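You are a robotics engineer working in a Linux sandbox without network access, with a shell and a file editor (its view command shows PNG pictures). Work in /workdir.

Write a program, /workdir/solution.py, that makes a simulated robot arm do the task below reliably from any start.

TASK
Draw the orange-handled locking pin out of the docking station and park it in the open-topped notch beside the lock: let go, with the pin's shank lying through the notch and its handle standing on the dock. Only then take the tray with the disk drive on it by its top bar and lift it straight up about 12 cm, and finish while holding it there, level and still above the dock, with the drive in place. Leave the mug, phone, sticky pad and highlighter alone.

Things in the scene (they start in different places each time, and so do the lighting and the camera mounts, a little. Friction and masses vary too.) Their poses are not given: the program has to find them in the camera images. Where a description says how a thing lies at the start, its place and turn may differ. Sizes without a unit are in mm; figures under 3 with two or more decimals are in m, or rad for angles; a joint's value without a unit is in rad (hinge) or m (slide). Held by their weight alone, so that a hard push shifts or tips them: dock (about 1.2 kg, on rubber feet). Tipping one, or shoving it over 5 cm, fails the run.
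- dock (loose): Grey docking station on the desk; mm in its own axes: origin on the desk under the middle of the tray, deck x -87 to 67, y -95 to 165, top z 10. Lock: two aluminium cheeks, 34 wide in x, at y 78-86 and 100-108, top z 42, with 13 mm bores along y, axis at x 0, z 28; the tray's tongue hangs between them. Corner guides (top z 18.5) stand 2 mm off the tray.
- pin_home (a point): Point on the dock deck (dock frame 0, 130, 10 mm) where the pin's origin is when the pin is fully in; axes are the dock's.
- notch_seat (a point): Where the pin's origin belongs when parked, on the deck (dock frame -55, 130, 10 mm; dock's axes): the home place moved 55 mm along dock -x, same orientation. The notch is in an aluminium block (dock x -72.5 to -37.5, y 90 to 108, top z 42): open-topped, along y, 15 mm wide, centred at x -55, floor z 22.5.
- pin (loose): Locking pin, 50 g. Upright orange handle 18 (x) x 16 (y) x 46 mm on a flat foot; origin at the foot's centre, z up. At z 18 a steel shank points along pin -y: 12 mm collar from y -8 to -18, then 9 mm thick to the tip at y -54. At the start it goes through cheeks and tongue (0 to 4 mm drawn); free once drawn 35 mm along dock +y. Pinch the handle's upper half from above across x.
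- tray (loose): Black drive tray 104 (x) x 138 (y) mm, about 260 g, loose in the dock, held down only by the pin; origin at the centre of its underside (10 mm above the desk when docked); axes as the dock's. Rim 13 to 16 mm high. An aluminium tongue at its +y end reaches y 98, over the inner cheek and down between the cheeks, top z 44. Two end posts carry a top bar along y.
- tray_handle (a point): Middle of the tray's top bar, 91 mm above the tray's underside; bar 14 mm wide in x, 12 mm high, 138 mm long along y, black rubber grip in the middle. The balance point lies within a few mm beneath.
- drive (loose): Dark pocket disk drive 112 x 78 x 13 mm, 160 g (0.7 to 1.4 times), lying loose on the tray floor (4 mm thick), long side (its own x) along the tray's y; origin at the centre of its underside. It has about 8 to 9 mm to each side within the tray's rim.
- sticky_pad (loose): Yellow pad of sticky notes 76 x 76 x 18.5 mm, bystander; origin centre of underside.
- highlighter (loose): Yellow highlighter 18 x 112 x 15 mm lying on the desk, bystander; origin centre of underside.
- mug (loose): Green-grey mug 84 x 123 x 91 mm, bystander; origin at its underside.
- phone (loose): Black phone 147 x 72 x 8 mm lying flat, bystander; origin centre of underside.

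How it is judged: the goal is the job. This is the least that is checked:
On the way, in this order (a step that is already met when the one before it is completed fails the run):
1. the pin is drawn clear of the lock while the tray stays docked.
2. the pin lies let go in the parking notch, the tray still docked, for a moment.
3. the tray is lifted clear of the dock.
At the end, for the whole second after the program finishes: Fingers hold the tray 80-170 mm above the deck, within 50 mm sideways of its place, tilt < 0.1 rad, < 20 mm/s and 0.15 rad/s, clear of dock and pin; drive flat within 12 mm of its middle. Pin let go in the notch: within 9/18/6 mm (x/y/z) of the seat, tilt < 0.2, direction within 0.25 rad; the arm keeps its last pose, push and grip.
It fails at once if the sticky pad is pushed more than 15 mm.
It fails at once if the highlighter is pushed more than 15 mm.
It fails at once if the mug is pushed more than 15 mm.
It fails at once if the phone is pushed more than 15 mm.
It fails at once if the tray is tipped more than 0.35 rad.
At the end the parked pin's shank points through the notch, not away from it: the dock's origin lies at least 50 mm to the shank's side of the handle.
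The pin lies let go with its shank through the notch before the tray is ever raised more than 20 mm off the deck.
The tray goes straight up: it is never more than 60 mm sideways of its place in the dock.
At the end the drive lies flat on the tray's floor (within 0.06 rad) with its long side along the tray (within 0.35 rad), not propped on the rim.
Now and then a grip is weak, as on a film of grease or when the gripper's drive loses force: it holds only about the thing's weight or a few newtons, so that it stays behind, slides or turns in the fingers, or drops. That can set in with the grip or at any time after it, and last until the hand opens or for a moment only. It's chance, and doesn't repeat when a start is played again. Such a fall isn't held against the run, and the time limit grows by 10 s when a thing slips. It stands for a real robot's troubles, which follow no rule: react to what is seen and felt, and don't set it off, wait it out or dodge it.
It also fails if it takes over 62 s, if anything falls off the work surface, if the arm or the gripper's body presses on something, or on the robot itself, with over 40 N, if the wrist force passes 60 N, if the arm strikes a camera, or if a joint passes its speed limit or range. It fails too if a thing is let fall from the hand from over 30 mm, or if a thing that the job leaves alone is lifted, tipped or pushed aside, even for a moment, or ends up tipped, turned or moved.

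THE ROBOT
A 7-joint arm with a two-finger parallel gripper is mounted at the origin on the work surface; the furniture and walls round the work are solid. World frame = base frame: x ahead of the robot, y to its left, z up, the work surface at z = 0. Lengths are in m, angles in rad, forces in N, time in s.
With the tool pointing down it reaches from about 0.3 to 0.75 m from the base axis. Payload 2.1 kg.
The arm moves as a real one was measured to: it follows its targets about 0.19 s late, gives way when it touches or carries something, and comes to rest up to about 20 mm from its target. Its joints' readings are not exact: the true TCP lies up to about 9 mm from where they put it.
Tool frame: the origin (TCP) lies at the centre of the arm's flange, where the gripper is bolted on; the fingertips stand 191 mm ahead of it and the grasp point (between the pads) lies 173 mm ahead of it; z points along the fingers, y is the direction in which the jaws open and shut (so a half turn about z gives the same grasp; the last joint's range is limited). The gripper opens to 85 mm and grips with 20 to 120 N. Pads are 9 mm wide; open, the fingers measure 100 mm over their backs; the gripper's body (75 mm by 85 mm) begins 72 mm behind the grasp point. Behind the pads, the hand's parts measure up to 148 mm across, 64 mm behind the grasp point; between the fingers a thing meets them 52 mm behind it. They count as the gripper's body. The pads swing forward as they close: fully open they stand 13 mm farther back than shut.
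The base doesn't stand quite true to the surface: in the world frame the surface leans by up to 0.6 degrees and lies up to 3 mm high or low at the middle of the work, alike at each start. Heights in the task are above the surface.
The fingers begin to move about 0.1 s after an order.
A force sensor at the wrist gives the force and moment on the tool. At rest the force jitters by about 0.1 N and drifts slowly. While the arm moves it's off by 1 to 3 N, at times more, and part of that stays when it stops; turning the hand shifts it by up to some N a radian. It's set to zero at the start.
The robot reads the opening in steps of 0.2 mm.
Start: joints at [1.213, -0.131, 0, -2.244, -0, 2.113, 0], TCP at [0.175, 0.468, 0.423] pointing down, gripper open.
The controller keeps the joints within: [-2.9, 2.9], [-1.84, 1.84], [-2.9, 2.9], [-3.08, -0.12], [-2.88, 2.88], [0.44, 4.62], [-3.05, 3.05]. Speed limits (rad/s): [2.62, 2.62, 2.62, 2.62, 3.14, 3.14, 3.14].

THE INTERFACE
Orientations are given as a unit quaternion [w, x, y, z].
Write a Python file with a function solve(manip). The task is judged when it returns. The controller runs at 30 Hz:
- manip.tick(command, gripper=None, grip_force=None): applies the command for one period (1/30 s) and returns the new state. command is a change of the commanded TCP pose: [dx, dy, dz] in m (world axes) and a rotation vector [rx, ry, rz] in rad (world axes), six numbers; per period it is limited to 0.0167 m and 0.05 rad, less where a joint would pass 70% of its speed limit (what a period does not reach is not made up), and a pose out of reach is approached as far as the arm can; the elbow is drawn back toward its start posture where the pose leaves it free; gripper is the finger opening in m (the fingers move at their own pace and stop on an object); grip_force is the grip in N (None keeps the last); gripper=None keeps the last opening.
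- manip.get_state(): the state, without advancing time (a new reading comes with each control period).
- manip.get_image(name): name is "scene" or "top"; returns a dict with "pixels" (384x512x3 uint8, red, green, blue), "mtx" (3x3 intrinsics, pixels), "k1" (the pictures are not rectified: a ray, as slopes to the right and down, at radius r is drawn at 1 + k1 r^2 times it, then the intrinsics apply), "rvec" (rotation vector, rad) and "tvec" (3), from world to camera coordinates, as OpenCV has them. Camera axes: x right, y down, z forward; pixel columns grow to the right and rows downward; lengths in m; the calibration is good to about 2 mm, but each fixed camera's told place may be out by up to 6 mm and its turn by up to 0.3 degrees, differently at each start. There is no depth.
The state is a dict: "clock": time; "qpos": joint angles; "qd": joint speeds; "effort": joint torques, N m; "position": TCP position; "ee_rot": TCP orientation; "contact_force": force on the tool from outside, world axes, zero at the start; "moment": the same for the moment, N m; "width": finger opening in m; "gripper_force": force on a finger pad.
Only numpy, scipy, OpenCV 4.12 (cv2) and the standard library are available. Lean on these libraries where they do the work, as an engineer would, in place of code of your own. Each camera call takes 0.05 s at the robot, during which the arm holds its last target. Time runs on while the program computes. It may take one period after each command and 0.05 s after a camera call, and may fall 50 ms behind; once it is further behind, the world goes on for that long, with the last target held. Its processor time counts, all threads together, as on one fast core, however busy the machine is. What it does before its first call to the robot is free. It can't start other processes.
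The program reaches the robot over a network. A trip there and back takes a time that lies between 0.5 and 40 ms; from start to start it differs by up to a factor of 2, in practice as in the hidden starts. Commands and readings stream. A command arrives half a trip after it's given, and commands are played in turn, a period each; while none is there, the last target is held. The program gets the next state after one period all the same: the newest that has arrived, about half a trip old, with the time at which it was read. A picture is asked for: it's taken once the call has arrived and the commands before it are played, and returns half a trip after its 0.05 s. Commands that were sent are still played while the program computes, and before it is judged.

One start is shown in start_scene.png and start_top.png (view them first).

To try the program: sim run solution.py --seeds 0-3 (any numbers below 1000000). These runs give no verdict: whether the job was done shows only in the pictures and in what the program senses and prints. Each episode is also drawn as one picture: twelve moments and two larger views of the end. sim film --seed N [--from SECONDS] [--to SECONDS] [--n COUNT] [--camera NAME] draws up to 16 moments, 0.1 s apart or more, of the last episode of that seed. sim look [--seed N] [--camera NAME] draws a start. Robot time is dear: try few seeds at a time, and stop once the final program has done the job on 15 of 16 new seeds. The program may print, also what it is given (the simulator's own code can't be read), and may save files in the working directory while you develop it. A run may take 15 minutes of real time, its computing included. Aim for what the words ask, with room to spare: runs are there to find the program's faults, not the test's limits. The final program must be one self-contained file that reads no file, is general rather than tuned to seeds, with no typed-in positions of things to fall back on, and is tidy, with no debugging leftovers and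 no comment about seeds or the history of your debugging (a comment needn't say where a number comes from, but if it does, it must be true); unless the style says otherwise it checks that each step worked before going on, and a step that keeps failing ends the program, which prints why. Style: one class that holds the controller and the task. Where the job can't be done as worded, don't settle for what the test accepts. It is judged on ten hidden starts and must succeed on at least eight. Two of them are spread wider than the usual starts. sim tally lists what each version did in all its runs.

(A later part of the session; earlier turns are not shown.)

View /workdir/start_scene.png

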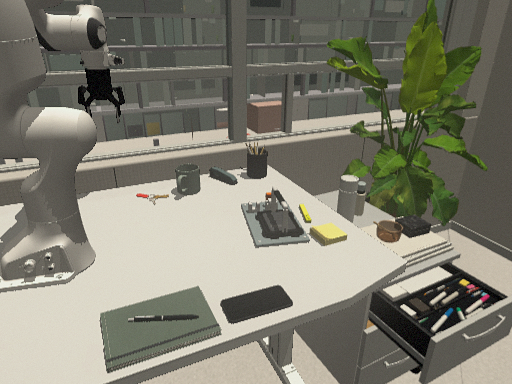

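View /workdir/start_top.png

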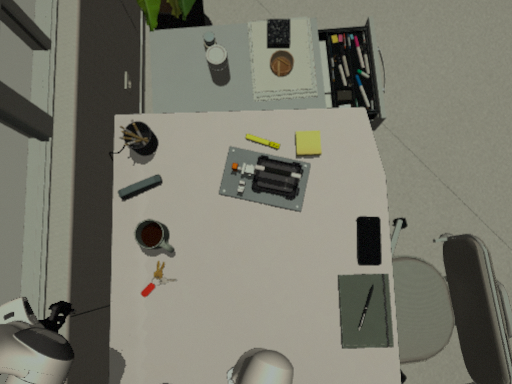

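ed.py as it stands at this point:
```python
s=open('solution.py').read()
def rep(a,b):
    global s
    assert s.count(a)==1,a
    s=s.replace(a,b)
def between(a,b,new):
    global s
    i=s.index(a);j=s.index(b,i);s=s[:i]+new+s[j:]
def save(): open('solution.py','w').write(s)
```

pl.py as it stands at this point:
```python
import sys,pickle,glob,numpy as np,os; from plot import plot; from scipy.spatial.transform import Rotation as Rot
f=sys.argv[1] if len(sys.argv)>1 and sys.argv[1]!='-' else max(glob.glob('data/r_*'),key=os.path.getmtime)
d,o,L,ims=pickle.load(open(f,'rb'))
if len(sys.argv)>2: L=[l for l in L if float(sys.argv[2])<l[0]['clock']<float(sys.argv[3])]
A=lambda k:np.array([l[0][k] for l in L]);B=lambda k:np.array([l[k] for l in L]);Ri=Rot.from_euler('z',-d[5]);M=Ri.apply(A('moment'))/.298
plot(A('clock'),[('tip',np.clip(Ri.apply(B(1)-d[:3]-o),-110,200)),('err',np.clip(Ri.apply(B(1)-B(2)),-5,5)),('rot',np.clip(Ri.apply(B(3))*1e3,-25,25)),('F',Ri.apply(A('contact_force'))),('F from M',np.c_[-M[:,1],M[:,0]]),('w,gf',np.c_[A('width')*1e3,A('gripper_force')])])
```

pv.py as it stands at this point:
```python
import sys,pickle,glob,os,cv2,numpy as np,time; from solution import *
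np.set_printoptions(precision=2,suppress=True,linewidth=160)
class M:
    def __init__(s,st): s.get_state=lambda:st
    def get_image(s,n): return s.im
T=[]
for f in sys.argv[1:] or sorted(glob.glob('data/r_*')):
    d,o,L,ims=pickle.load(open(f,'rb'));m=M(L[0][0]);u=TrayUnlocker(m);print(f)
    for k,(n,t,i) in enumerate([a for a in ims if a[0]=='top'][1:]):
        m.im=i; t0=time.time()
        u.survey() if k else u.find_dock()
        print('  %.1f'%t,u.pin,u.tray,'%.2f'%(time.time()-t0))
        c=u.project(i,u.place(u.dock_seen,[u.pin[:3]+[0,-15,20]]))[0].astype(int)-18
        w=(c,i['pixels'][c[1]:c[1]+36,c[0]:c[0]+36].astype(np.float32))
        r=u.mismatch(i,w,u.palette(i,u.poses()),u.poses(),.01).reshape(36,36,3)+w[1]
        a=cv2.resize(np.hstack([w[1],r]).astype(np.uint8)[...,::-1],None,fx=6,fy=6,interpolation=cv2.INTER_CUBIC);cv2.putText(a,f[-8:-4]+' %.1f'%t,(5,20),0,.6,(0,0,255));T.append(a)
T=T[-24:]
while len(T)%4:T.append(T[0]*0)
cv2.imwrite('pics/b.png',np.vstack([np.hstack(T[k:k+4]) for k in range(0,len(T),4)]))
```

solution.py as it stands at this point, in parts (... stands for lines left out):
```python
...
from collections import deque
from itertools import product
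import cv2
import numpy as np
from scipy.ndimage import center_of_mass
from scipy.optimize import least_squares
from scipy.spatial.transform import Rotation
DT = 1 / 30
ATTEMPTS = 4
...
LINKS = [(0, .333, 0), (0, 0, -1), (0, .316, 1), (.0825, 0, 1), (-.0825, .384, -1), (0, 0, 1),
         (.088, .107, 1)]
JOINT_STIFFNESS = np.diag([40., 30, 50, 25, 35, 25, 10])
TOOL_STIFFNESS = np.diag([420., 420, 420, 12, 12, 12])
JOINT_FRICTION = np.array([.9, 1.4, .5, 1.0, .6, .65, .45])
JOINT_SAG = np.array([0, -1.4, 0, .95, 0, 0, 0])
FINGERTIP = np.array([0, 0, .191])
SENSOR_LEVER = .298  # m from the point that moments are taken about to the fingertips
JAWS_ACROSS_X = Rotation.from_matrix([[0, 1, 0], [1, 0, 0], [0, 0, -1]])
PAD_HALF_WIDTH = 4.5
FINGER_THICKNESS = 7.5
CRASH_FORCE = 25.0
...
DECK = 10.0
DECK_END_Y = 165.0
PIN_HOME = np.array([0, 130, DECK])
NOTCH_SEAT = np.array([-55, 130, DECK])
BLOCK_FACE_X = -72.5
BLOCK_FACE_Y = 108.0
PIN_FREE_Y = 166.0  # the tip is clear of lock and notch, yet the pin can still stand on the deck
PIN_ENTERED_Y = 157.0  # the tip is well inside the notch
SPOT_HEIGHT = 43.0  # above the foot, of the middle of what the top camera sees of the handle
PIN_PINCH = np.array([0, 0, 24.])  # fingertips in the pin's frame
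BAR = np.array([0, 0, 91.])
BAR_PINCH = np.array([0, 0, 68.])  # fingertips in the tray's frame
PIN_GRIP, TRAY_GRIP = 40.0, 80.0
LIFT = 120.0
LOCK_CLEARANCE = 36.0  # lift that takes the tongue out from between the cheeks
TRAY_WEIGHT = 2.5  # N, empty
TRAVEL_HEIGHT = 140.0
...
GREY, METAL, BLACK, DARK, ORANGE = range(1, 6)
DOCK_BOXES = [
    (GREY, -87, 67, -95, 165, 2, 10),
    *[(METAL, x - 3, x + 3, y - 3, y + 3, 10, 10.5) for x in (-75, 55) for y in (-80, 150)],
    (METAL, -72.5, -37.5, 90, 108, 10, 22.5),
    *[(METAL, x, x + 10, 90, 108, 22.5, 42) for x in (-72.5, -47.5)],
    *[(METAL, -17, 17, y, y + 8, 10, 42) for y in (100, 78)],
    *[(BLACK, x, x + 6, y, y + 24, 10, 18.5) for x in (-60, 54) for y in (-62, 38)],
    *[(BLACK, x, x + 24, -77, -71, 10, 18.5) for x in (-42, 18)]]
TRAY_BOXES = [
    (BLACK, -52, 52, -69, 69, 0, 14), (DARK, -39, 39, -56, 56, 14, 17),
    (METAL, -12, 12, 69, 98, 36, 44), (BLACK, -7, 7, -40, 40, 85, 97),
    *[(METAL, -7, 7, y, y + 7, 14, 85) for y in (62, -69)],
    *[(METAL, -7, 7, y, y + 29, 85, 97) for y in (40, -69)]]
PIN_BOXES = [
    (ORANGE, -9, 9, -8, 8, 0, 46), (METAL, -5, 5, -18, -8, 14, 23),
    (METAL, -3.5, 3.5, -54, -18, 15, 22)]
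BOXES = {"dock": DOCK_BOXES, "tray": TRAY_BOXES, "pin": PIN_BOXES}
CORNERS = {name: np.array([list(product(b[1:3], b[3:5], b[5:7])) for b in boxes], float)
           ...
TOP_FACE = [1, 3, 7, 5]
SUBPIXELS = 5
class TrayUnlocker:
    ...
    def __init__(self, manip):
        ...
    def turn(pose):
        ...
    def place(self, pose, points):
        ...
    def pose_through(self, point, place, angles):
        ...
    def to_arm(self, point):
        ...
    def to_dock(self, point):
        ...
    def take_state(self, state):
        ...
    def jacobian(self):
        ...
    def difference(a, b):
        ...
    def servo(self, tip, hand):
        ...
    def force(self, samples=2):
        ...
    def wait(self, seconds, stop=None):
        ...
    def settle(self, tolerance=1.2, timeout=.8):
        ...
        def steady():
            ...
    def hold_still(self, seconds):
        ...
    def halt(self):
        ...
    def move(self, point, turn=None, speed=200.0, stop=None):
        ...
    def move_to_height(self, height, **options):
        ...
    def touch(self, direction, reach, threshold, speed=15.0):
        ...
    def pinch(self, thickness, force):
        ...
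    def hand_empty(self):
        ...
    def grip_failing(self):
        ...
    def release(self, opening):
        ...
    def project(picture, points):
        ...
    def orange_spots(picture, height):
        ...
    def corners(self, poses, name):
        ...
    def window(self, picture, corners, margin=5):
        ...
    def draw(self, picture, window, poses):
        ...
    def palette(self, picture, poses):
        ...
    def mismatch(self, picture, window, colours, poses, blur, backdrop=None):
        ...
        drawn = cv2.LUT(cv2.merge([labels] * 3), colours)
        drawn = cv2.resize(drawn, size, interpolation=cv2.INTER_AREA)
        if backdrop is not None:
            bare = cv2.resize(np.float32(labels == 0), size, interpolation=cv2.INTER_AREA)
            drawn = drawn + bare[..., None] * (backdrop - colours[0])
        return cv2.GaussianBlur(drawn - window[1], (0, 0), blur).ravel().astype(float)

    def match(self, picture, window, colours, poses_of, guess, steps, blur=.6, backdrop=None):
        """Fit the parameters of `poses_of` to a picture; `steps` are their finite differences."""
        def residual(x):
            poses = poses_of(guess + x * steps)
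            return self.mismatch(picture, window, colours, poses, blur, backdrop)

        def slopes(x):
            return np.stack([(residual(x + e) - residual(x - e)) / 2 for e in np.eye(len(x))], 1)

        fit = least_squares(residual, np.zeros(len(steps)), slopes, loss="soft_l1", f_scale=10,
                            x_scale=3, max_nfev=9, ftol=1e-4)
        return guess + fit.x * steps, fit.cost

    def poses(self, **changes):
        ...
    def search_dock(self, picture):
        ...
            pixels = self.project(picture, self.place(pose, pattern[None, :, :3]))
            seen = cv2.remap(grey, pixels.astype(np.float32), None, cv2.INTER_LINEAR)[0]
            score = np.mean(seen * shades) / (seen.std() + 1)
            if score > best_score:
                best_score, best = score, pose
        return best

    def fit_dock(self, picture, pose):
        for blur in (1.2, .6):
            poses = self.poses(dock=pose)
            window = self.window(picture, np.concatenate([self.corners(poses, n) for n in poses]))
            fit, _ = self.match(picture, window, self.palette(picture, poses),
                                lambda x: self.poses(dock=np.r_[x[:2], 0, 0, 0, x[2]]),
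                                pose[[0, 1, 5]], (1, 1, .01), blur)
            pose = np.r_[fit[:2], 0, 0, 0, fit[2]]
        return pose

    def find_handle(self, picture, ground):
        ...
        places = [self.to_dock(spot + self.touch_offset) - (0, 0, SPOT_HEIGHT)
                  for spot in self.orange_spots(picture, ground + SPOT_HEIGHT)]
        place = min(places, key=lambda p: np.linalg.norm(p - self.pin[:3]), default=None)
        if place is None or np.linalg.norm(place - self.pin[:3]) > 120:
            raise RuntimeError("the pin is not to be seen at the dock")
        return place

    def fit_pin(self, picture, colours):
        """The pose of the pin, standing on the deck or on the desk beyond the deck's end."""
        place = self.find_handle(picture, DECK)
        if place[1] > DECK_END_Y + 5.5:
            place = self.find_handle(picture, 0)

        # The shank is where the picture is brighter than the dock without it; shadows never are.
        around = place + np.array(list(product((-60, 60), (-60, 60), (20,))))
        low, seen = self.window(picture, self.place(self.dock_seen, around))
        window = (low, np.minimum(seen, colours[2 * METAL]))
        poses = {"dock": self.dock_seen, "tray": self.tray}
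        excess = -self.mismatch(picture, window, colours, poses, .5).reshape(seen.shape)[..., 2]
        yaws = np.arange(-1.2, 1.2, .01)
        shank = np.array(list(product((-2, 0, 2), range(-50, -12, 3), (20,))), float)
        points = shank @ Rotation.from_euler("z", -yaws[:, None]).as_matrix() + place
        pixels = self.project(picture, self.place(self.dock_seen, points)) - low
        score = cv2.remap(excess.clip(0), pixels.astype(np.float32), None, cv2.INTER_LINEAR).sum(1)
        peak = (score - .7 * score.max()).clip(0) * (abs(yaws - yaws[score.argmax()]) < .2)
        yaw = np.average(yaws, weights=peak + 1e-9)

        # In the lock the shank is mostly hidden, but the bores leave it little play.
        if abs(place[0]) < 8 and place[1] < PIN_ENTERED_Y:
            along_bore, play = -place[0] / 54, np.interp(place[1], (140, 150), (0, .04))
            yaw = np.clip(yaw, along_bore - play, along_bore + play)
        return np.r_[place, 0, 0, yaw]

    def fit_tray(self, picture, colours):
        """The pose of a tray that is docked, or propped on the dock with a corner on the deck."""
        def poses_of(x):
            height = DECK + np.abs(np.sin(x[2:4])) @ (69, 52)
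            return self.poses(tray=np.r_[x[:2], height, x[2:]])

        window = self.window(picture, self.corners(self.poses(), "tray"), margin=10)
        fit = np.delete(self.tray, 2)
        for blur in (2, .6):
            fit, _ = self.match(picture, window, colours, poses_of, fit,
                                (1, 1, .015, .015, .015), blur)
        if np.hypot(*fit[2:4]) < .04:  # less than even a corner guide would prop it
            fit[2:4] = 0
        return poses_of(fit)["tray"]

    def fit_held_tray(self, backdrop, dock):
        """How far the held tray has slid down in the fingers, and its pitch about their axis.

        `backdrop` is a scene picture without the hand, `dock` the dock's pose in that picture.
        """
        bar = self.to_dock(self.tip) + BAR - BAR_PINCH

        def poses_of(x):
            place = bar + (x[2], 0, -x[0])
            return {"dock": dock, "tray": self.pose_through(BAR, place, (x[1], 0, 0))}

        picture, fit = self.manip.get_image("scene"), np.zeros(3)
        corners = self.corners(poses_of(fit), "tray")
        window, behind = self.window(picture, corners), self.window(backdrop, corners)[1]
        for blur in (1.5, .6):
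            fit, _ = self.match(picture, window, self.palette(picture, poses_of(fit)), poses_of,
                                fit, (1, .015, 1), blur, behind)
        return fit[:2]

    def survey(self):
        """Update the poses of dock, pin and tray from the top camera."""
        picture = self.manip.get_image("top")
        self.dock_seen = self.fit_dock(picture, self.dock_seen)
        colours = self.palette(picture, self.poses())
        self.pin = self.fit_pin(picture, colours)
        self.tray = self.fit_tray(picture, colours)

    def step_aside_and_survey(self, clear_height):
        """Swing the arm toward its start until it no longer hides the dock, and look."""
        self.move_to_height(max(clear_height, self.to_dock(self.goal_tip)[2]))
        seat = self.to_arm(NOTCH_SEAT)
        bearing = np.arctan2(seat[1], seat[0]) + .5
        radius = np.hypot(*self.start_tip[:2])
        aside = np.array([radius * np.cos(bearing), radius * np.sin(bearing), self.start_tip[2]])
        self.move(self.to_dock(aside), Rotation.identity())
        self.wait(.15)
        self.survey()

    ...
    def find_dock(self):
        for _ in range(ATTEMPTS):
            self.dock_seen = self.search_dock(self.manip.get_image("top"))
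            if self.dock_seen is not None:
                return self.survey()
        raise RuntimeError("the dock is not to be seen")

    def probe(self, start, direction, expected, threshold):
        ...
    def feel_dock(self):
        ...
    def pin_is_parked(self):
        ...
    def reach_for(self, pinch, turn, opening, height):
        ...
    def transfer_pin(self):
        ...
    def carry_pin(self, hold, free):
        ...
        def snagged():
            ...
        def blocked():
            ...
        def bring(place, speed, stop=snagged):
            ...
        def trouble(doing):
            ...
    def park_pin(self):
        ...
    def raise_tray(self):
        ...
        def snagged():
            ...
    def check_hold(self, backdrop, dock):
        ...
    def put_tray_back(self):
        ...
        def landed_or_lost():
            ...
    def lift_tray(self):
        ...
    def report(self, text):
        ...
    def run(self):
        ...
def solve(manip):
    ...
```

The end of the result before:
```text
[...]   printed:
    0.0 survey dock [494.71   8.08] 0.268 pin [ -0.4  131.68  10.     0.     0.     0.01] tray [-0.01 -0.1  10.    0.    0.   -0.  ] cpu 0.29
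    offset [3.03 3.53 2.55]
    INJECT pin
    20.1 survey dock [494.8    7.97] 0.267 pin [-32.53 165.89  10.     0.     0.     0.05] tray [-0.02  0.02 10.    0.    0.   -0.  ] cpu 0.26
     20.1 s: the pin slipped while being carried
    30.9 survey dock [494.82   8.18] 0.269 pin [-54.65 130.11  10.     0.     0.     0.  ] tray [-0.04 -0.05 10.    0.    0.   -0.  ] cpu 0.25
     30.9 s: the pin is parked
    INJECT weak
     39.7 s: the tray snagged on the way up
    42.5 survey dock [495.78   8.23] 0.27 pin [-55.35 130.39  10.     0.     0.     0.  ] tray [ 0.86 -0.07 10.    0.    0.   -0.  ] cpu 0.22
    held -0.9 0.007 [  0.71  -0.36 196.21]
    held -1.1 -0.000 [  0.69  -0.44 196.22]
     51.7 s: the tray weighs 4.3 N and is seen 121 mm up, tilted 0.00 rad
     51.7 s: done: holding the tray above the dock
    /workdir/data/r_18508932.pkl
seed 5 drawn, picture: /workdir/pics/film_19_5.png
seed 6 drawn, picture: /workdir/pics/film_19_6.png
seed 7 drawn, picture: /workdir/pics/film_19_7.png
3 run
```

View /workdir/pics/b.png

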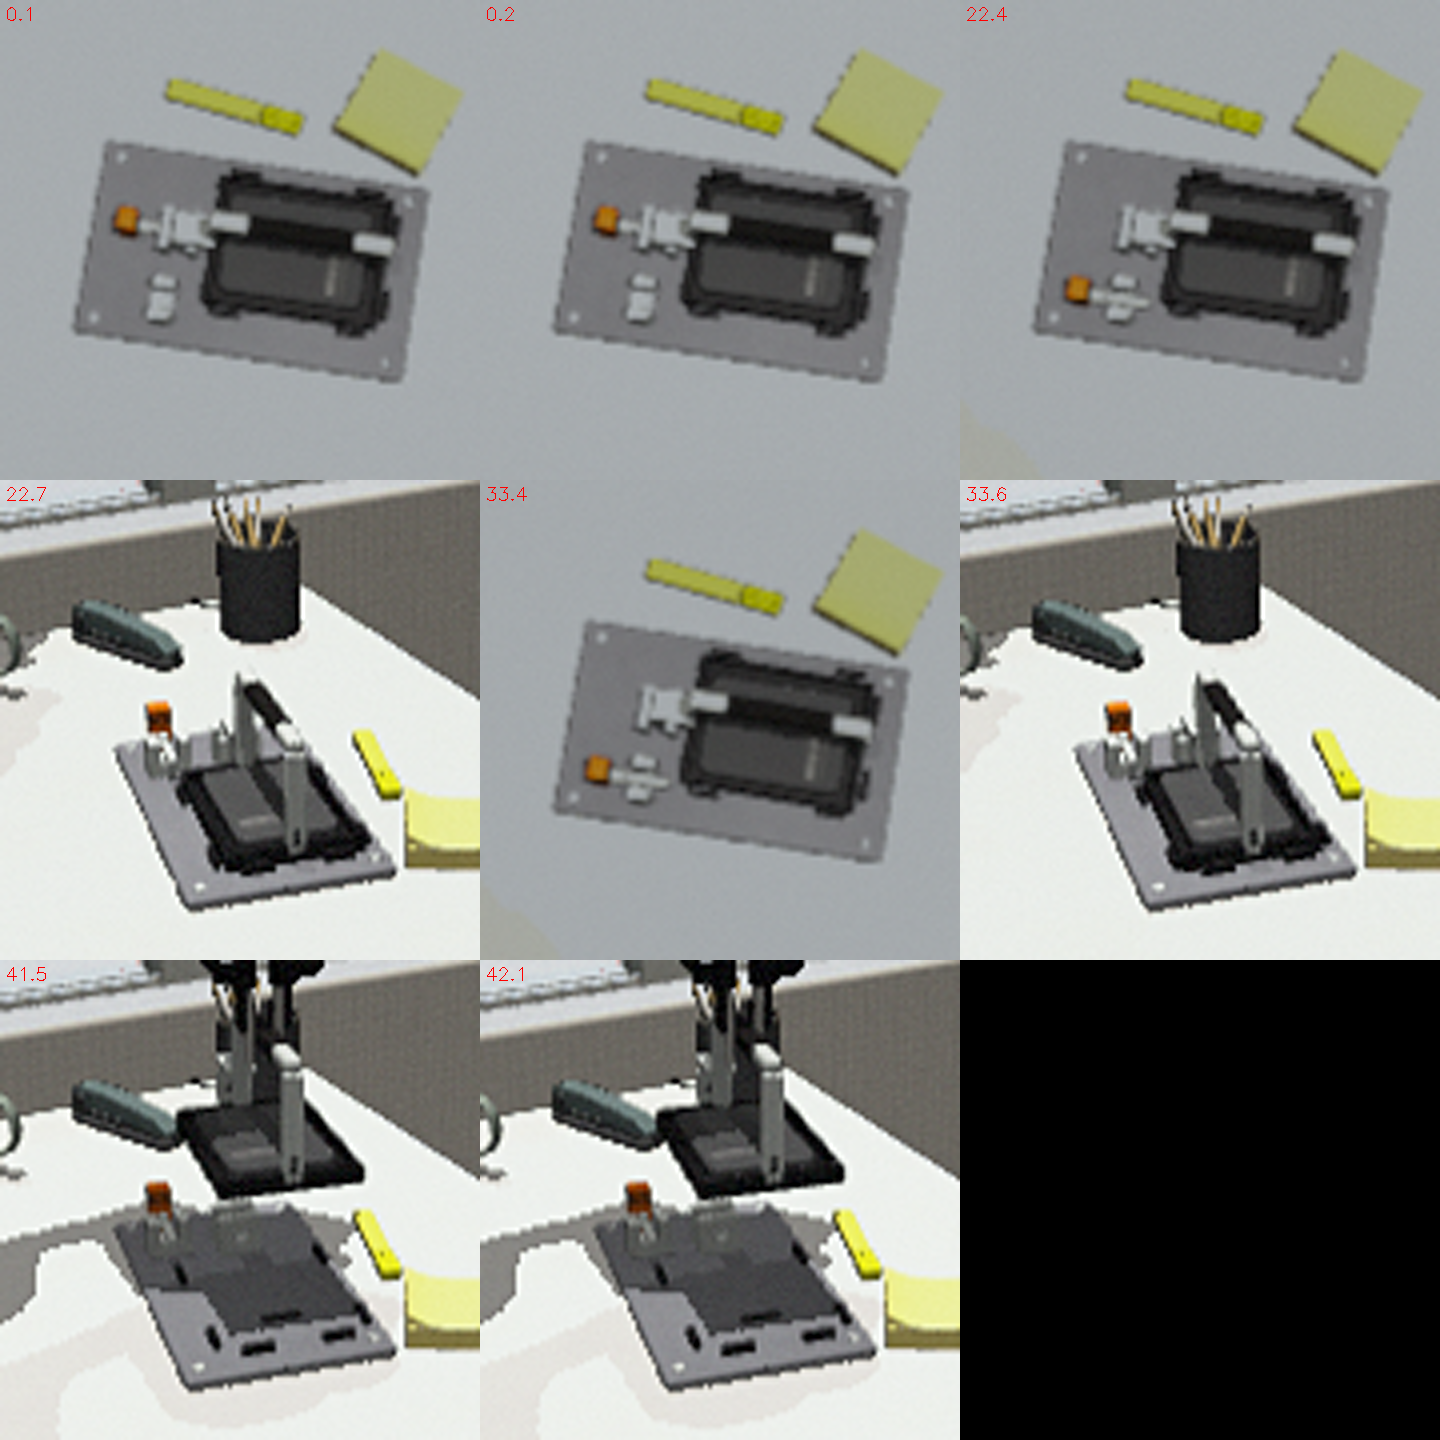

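```bash
cd /workdir; cat > e4.py <<'E'
from ed import *
between("    def fit_tray(","    def fit_held_tray",'''    def fit_dock_and_tray(self, picture):
        """The poses of the dock and of a tray that is docked or propped up on one side."""
        def poses_of(x):
            height = DECK + np.abs(np.sin(x[5:7])) @ (69, 52)
            return self.poses(dock=np.r_[x[:2], 0, 0, 0, x[2]], tray=np.r_[x[3:5], height, x[5:]])

        window = self.window(picture, self.corners(self.poses(), "dock"), margin=7)
        fit = np.r_[self.dock_seen[[0, 1, 5]], np.delete(self.tray, 2)]
        for blur in (2, .6):
            fit = self.match(picture, window, self.palette(picture, poses_of(fit)), poses_of, fit,
                             (1, 1, .01, 1, 1, .015, .015, .015), blur)
        if np.hypot(*fit[5:7]) < .04:  # less than even a corner guide would prop it
            fit[5:7] = 0
        poses = poses_of(fit)
        return poses["dock"], poses["tray"]

''')
between("        self.dock_seen = self.fit_dock(picture, self.dock_seen)\n        colours","    def step_aside",'''        self.dock_seen, self.tray = self.fit_dock_and_tray(picture)
        self.pin = self.fit_pin(picture)

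''')
rep("def fit_pin(self, picture, colours):","def fit_pin(self, picture):")
rep("        window = (low, np.minimum","        colours = self.palette(picture, self.poses())\n        window = (low, np.minimum")
between('            self.dock_seen = self.search_dock(','        raise RuntimeError("the dock is not','''            picture = self.manip.get_image("top")
            rough = self.search_dock(picture)
            if rough is not None:
                self.dock_seen = self.fit_dock(picture, rough)
                self.survey()
                return
''')
rep("return guess + fit.x * steps, fit.cost","return guess + fit.x * steps")
rep("guess, steps, blur=.6,","guess, steps, blur,")
rep('''            fit, _ = self.match(picture, window, self.palette(picture, poses),
                                lambda x: self.poses(dock=np.r_[x[:2], 0, 0, 0, x[2]]),
                                pose[''','''            fit = self.match(picture, window, self.palette(picture, poses),
                             lambda x: self.poses(dock=np.r_[x[:2], 0, 0, 0, x[2]]),
                             pose[''')
rep('''fit, _ = self.match(picture, window, self.palette(picture, poses_of(fit)), poses_of,
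                                fit,''','''fit = self.match(picture, window, self.palette(picture, poses_of(fit)), poses_of,
                             fit,''')
rep("    def fit_dock(self, picture, pose):\n",'    def fit_dock(self, picture, pose):\n        """Refine the pose of the dock, with tray and pin moving along as one body."""\n')
save()
E
python3 e4.py; python3 pv.py; python3 pl.py data/r_18509497.pkl 33 42
mkdir -p looks; for s in $(seq 500 523); do f=$(sim look --seed $s --camera top | grep -o '/workdir.*png'); cp $f looks/$s.png; done
cat > lk.py <<'E'
import pickle,glob,cv2,numpy as np; from solution import *
np.set_printoptions(precision=2,suppress=True,linewidth=160)
d,o,L,ims=pickle.load(open('data/r_18509497.pkl','rb'));T=[]
class M:
    get_state=lambda s:L[0][0]
    get_image=lambda s,n:im
for f in sorted(glob.glob('looks/*')):
    im=dict(ims[0][2],pixels=cv2.imread(f)[...,::-1].copy());u=TrayUnlocker(M());u.find_dock();print(f,len(u.orange_spots(im,50)),u.dock_seen[[0,1,5]],u.pin,u.tray)
    a=im['pixels'][...,::-1].copy();cv2.polylines(a,[u.project(im,u.corners(u.poses(),'dock')[0,TOP_FACE]).round().astype(np.int32)],1,(0,0,255));T.append(a[90:290,100:390])
cv2.imwrite('pics/b.png',np.vstack([np.hstack(T[k:k+6]) for k in range(0,24,6)]))
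E
python3 lk.py
```

View /workdir/pics/b.png

View /workdir/pics/a.png

```text
data/r_16748267.pkl
  0.1 [ -0.14 133.6   10.     0.     0.     0.  ] [ 0.39 -0.85 10.    0.    0.   -0.  ] 1.00
  17.5 [ -0.87 133.74  10.     0.     0.     0.02] [ 0.32 -0.66 10.    0.    0.   -0.  ] 0.77
  31.4 [-54.83 129.81  10.     0.     0.     0.05] [ 0.36 -0.81 10.    0.    0.   -0.  ] 0.32
data/r_17859405.pkl
  0.2 [ -0.02 130.59  10.     0.     0.     0.  ] [ 0.25 -0.24 10.    0.    0.   -0.  ] 0.73
  24.3 [-54.51 129.79  10.     0.     0.     0.04] [ 0.26 -0.07 10.    0.    0.   -0.  ] 0.83
data/r_17868157.pkl
  0.2 [  0.04 133.23  10.     0.     0.    -0.  ] [-0.02 -0.15 10.    0.    0.    0.  ] 0.96
  22.2 [-55.05 162.13  10.     0.     0.     0.19] [ 0.3  -0.03 10.    0.    0.    0.  ] 0.42
  32.3 [-54.11 131.46  10.     0.     0.     0.02] [ 0.15  0.21 10.    0.    0.   -0.  ] 0.74
data/r_17872867.pkl
  0.1 [ -0.45 129.93  10.     0.     0.     0.01] [-0.24 -0.57 10.    0.    0.   -0.  ] 0.80
  23.4 [-54.7  129.21  10.     0.     0.     0.02] [-0.25 -0.57 10.    0.    0.   -0.  ] 0.75
  31.5 [-60.79 127.64  10.     0.     0.     0.23] [-0.21 -0.57 10.    0.    0.   -0.  ] 0.38
  39.3 [-56.19 130.72  10.     0.     0.    -0.04] [-0.25 -0.66 10.    0.    0.    0.  ] 0.39
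data/r_17881854.pkl
  0.2 [  0.22 128.65  10.     0.     0.    -0.  ] [-0.1   0.64 10.    0.    0.    0.  ] 0.58
  22.0 [-56.96 157.48  10.     0.     0.     0.  ] [-0.13  0.53 10.    0.    0.    0.  ] 0.90
  31.3 [-56.03 172.47   0.     0.     0.     0.  ] [-0.17  0.73 10.    0.    0.    0.  ] 0.43
  38.8 [-59.33 172.36  -0.     0.     0.     0.05] [-0.12  0.71 10.    0.    0.   -0.  ] 0.47
  46.7 [-60.66 172.34   0.     0.     0.     0.04] [-0.24  0.89 10.    0.    0.    0.  ] 0.79
data/r_18184971.pkl
  0.2 [  0.25 128.64  10.     0.     0.    -0.  ] [ 0.03  0.67 10.    0.    0.    0.  ] 0.97
  20.0 [-32.04 164.25  10.     0.     0.    -0.31] [-0.06  0.57 10.    0.    0.    0.  ] 0.49
data/r_18185908.pkl
  0.2 [  0.04 133.23  10.     0.     0.    -0.  ] [-0.02 -0.15 10.    0.    0.    0.  ] 0.96
  20.2 [-56.03 168.11  10.     0.     0.    -0.  ] [ 0.1  -0.23 10.    0.    0.    0.  ] 0.46
data/r_18353089.pkl
  0.2 [ -0.41 132.45  10.     0.     0.     0.01] [ 0.14  0.11 10.    0.    0.    0.  ] 0.47
  22.4 [-54.56 130.41  10.     0.     0.     0.02] [-0.06  0.16 10.    0.    0.    0.  ] 0.51
data/r_18353838.pkl
  0.2 [ -0.49 131.46  10.     0.     0.     0.01] [-0.04 -0.07 10.    0.    0.   -0.  ] 0.92
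  22.5 [-56.11 129.5   10.     0.     0.     0.05] [-0.14 -0.05 10.    0.    0.    0.  ] 0.66
data/r_18355012.pkl
  0.1 [  0.2 130.1  10.    0.    0.   -0. ] [-0.23 -0.14 10.    0.    0.    0.  ] 0.62
  22.3 [-55.5  129.08  10.     0.     0.     0.05] [-0.37  0.05 10.    0.    0.   -0.  ] 0.31
data/r_18371666.pkl
  0.2 [  0.17 128.76  10.     0.     0.    -0.  ] [-0.04  0.65 10.    0.    0.    0.  ] 1.11
  23.1 [-54.53 129.74  10.     0.     0.     0.04] [-0.07  0.59 10.    0.    0.    0.  ] 0.37
  31.8 [-54.34 129.58  10.     0.     0.     0.04] [-1.65  1.62 10.    0.    0.   -0.  ] 0.40
data/r_18495353.pkl
  0.2 [ -0.39 132.38  10.     0.     0.     0.01] [-0.04 -0.03 10.    0.    0.    0.  ] 0.68
  22.4 [-54.63 130.36  10.     0.     0.     0.02] [ 0.09  0.14 10.    0.    0.    0.  ] 0.59
  33.4 [-54.56 130.29  10.     0.     0.     0.02] [-0.71  0.52 10.    0.    0.   -0.02] 0.35
data/r_18508932.pkl
  0.2 [ -0.53 131.48  10.     0.     0.     0.01] [-0.   -0.17 10.    0.    0.   -0.  ] 0.79
  20.2 [-32.64 165.65  10.     0.     0.     0.05] [-0.01 -0.17 10.    0.    0.    0.  ] 0.59
  31.0 [-54.87 129.93  10.     0.     0.     0.  ] [-0.02 -0.11 10.    0.    0.   -0.  ] 0.53
  42.5 [-54.62 129.94  10.     0.     0.     0.  ] [ 1.81 -0.34 10.    0.    0.   -0.  ] 0.62
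data/r_18509497.pkl
  0.1 [  0.2 130.1  10.    0.    0.   -0. ] [-0.23 -0.14 10.    0.    0.    0.  ] 0.63
  22.7 [-55.32 129.28  10.     0.     0.     0.04] [-0.39  0.   10.    0.    0.   -0.  ] 0.45
  33.0 [-55.36 128.81  10.     0.     0.     0.05] [ 2.07  1.09 13.95  0.   -0.07  0.02] 0.52
  40.8 [-55.34 128.78  10.     0.     0.     0.05] [ 2.14 -0.1  13.64  0.   -0.07  0.02] 0.36
looks/500.png 1 [464.86  17.58  -0.05] [ -0.31 130.42  10.     0.     0.     0.01] [-0.27 -0.31 10.    0.    0.    0.  ]
looks/501.png 2 [499.87  -5.15   0.09] [  1.32 131.65  10.     0.     0.    -0.02] [-1.04 -0.19 10.    0.    0.   -0.01]
looks/502.png 4 [ 563.41 -206.94    0.  ] [ -0.29 131.82  10.     0.     0.     0.01] [-0.22 -0.55 10.    0.    0.   -0.  ]
looks/503.png 4 [555.99 -80.4    0.05] [  0.29 131.31  10.     0.     0.    -0.01] [ 0.07 -0.7  10.    0.    0.    0.  ]
looks/504.png 2 [ 544.32 -100.4     0.22] [  0.75 130.    10.     0.     0.    -0.01] [-0.28  0.77 10.    0.    0.    0.  ]
looks/505.png 4 [564.19  14.29   0.43] [  0.51 134.22  10.     0.     0.    -0.01] [ 0.1  -0.51 10.    0.    0.   -0.01]
looks/506.png 4 [598.8  -27.99  -0.37] [  2.12 129.29  10.     0.     0.    -0.04] [-0.89 -0.37 14.69  0.04  0.03  0.  ]
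looks/507.png 2 [587.71  25.19   0.  ] [  2.23 132.67  10.     0.     0.    -0.04] [ 0.68  0.23 10.    0.    0.   -0.01]
looks/508.png 1 [ 482.96 -163.01   -0.25] [  0.57 130.61  10.     0.     0.    -0.01] [-0.4   0.45 10.    0.    0.    0.  ]
looks/509.png 4 [458.5   29.84   0.14] [ -0.37 133.09  10.     0.     0.     0.01] [-0.24 -0.43 10.    0.    0.    0.  ]
looks/510.png 1 [510.84 -56.69  -0.01] [ -0.19 129.64  10.     0.     0.     0.  ] [-0.56 -0.17 10.    0.    0.    0.01]
looks/511.png 3 [486.15  -5.12   0.35] [  0.07 130.91  10.     0.     0.    -0.  ] [-0.09 -0.02 10.    0.    0.    0.  ]
looks/512.png 1 [566.46  -3.87  -0.17] [  1.2  130.94  10.     0.     0.    -0.02] [ 0.14  0.02 10.    0.    0.   -0.  ]
looks/513.png 1 [523.09 -34.08  -0.05] [  5.39 131.89  10.     0.     0.    -0.1 ] [ 0.02  0.06 13.72 -0.01  0.06 -0.01]
looks/514.png 1 [569.13  65.73  -0.03] [  0.56 132.28  10.     0.     0.    -0.01] [-0.51 -0.51 10.    0.    0.    0.  ]
looks/515.png 3 [ 581.02 -104.88    0.4 ] [ -0.06 133.09  10.     0.     0.     0.  ] [-0.33  0.19 10.    0.    0.    0.  ]
looks/516.png 2 [471.86 -46.51   0.  ] [  1.86 132.31  10.     0.     0.    -0.03] [-0.21  0.9  13.48  0.03  0.02 -0.  ]
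looks/517.png 2 [ 504.38 -168.89   -0.25] [  0.36 131.03  10.     0.     0.    -0.01] [-0.16 -0.83 10.    0.    0.    0.  ]
looks/518.png 4 [553.49  52.64   0.23] [  0.95 133.17  10.     0.     0.    -0.02] [-0.26 -0.32 10.    0.    0.   -0.  ]
looks/519.png 1 [ 590.92 -210.4     0.01] [  0.93 129.2   10.     0.     0.    -0.02] [-0.67 -0.1  10.    0.    0.    0.  ]
looks/520.png 2 [ 469.63 -152.1     0.16] [  1.35 135.49  10.     0.     0.    -0.03] [-0.58  1.32 10.    0.    0.   -0.  ]
looks/521.png 1 [ 514.83 -127.52   -0.3 ] [  0.06 133.66  10.     0.     0.    -0.  ] [-0.18 -0.15 10.    0.    0.    0.  ]
looks/522.png 2 [440.13 -32.55  -0.17] [  0.6  130.21  10.     0.     0.    -0.01] [-0.39 -0.27 10.    0.    0.   -0.  ]
looks/523.png 1 [581.91  28.46   0.11] [  0.3  131.01  10.     0.     0.    -0.01] [ 0.05  0.06 10.    0.    0.    0.  ]
```

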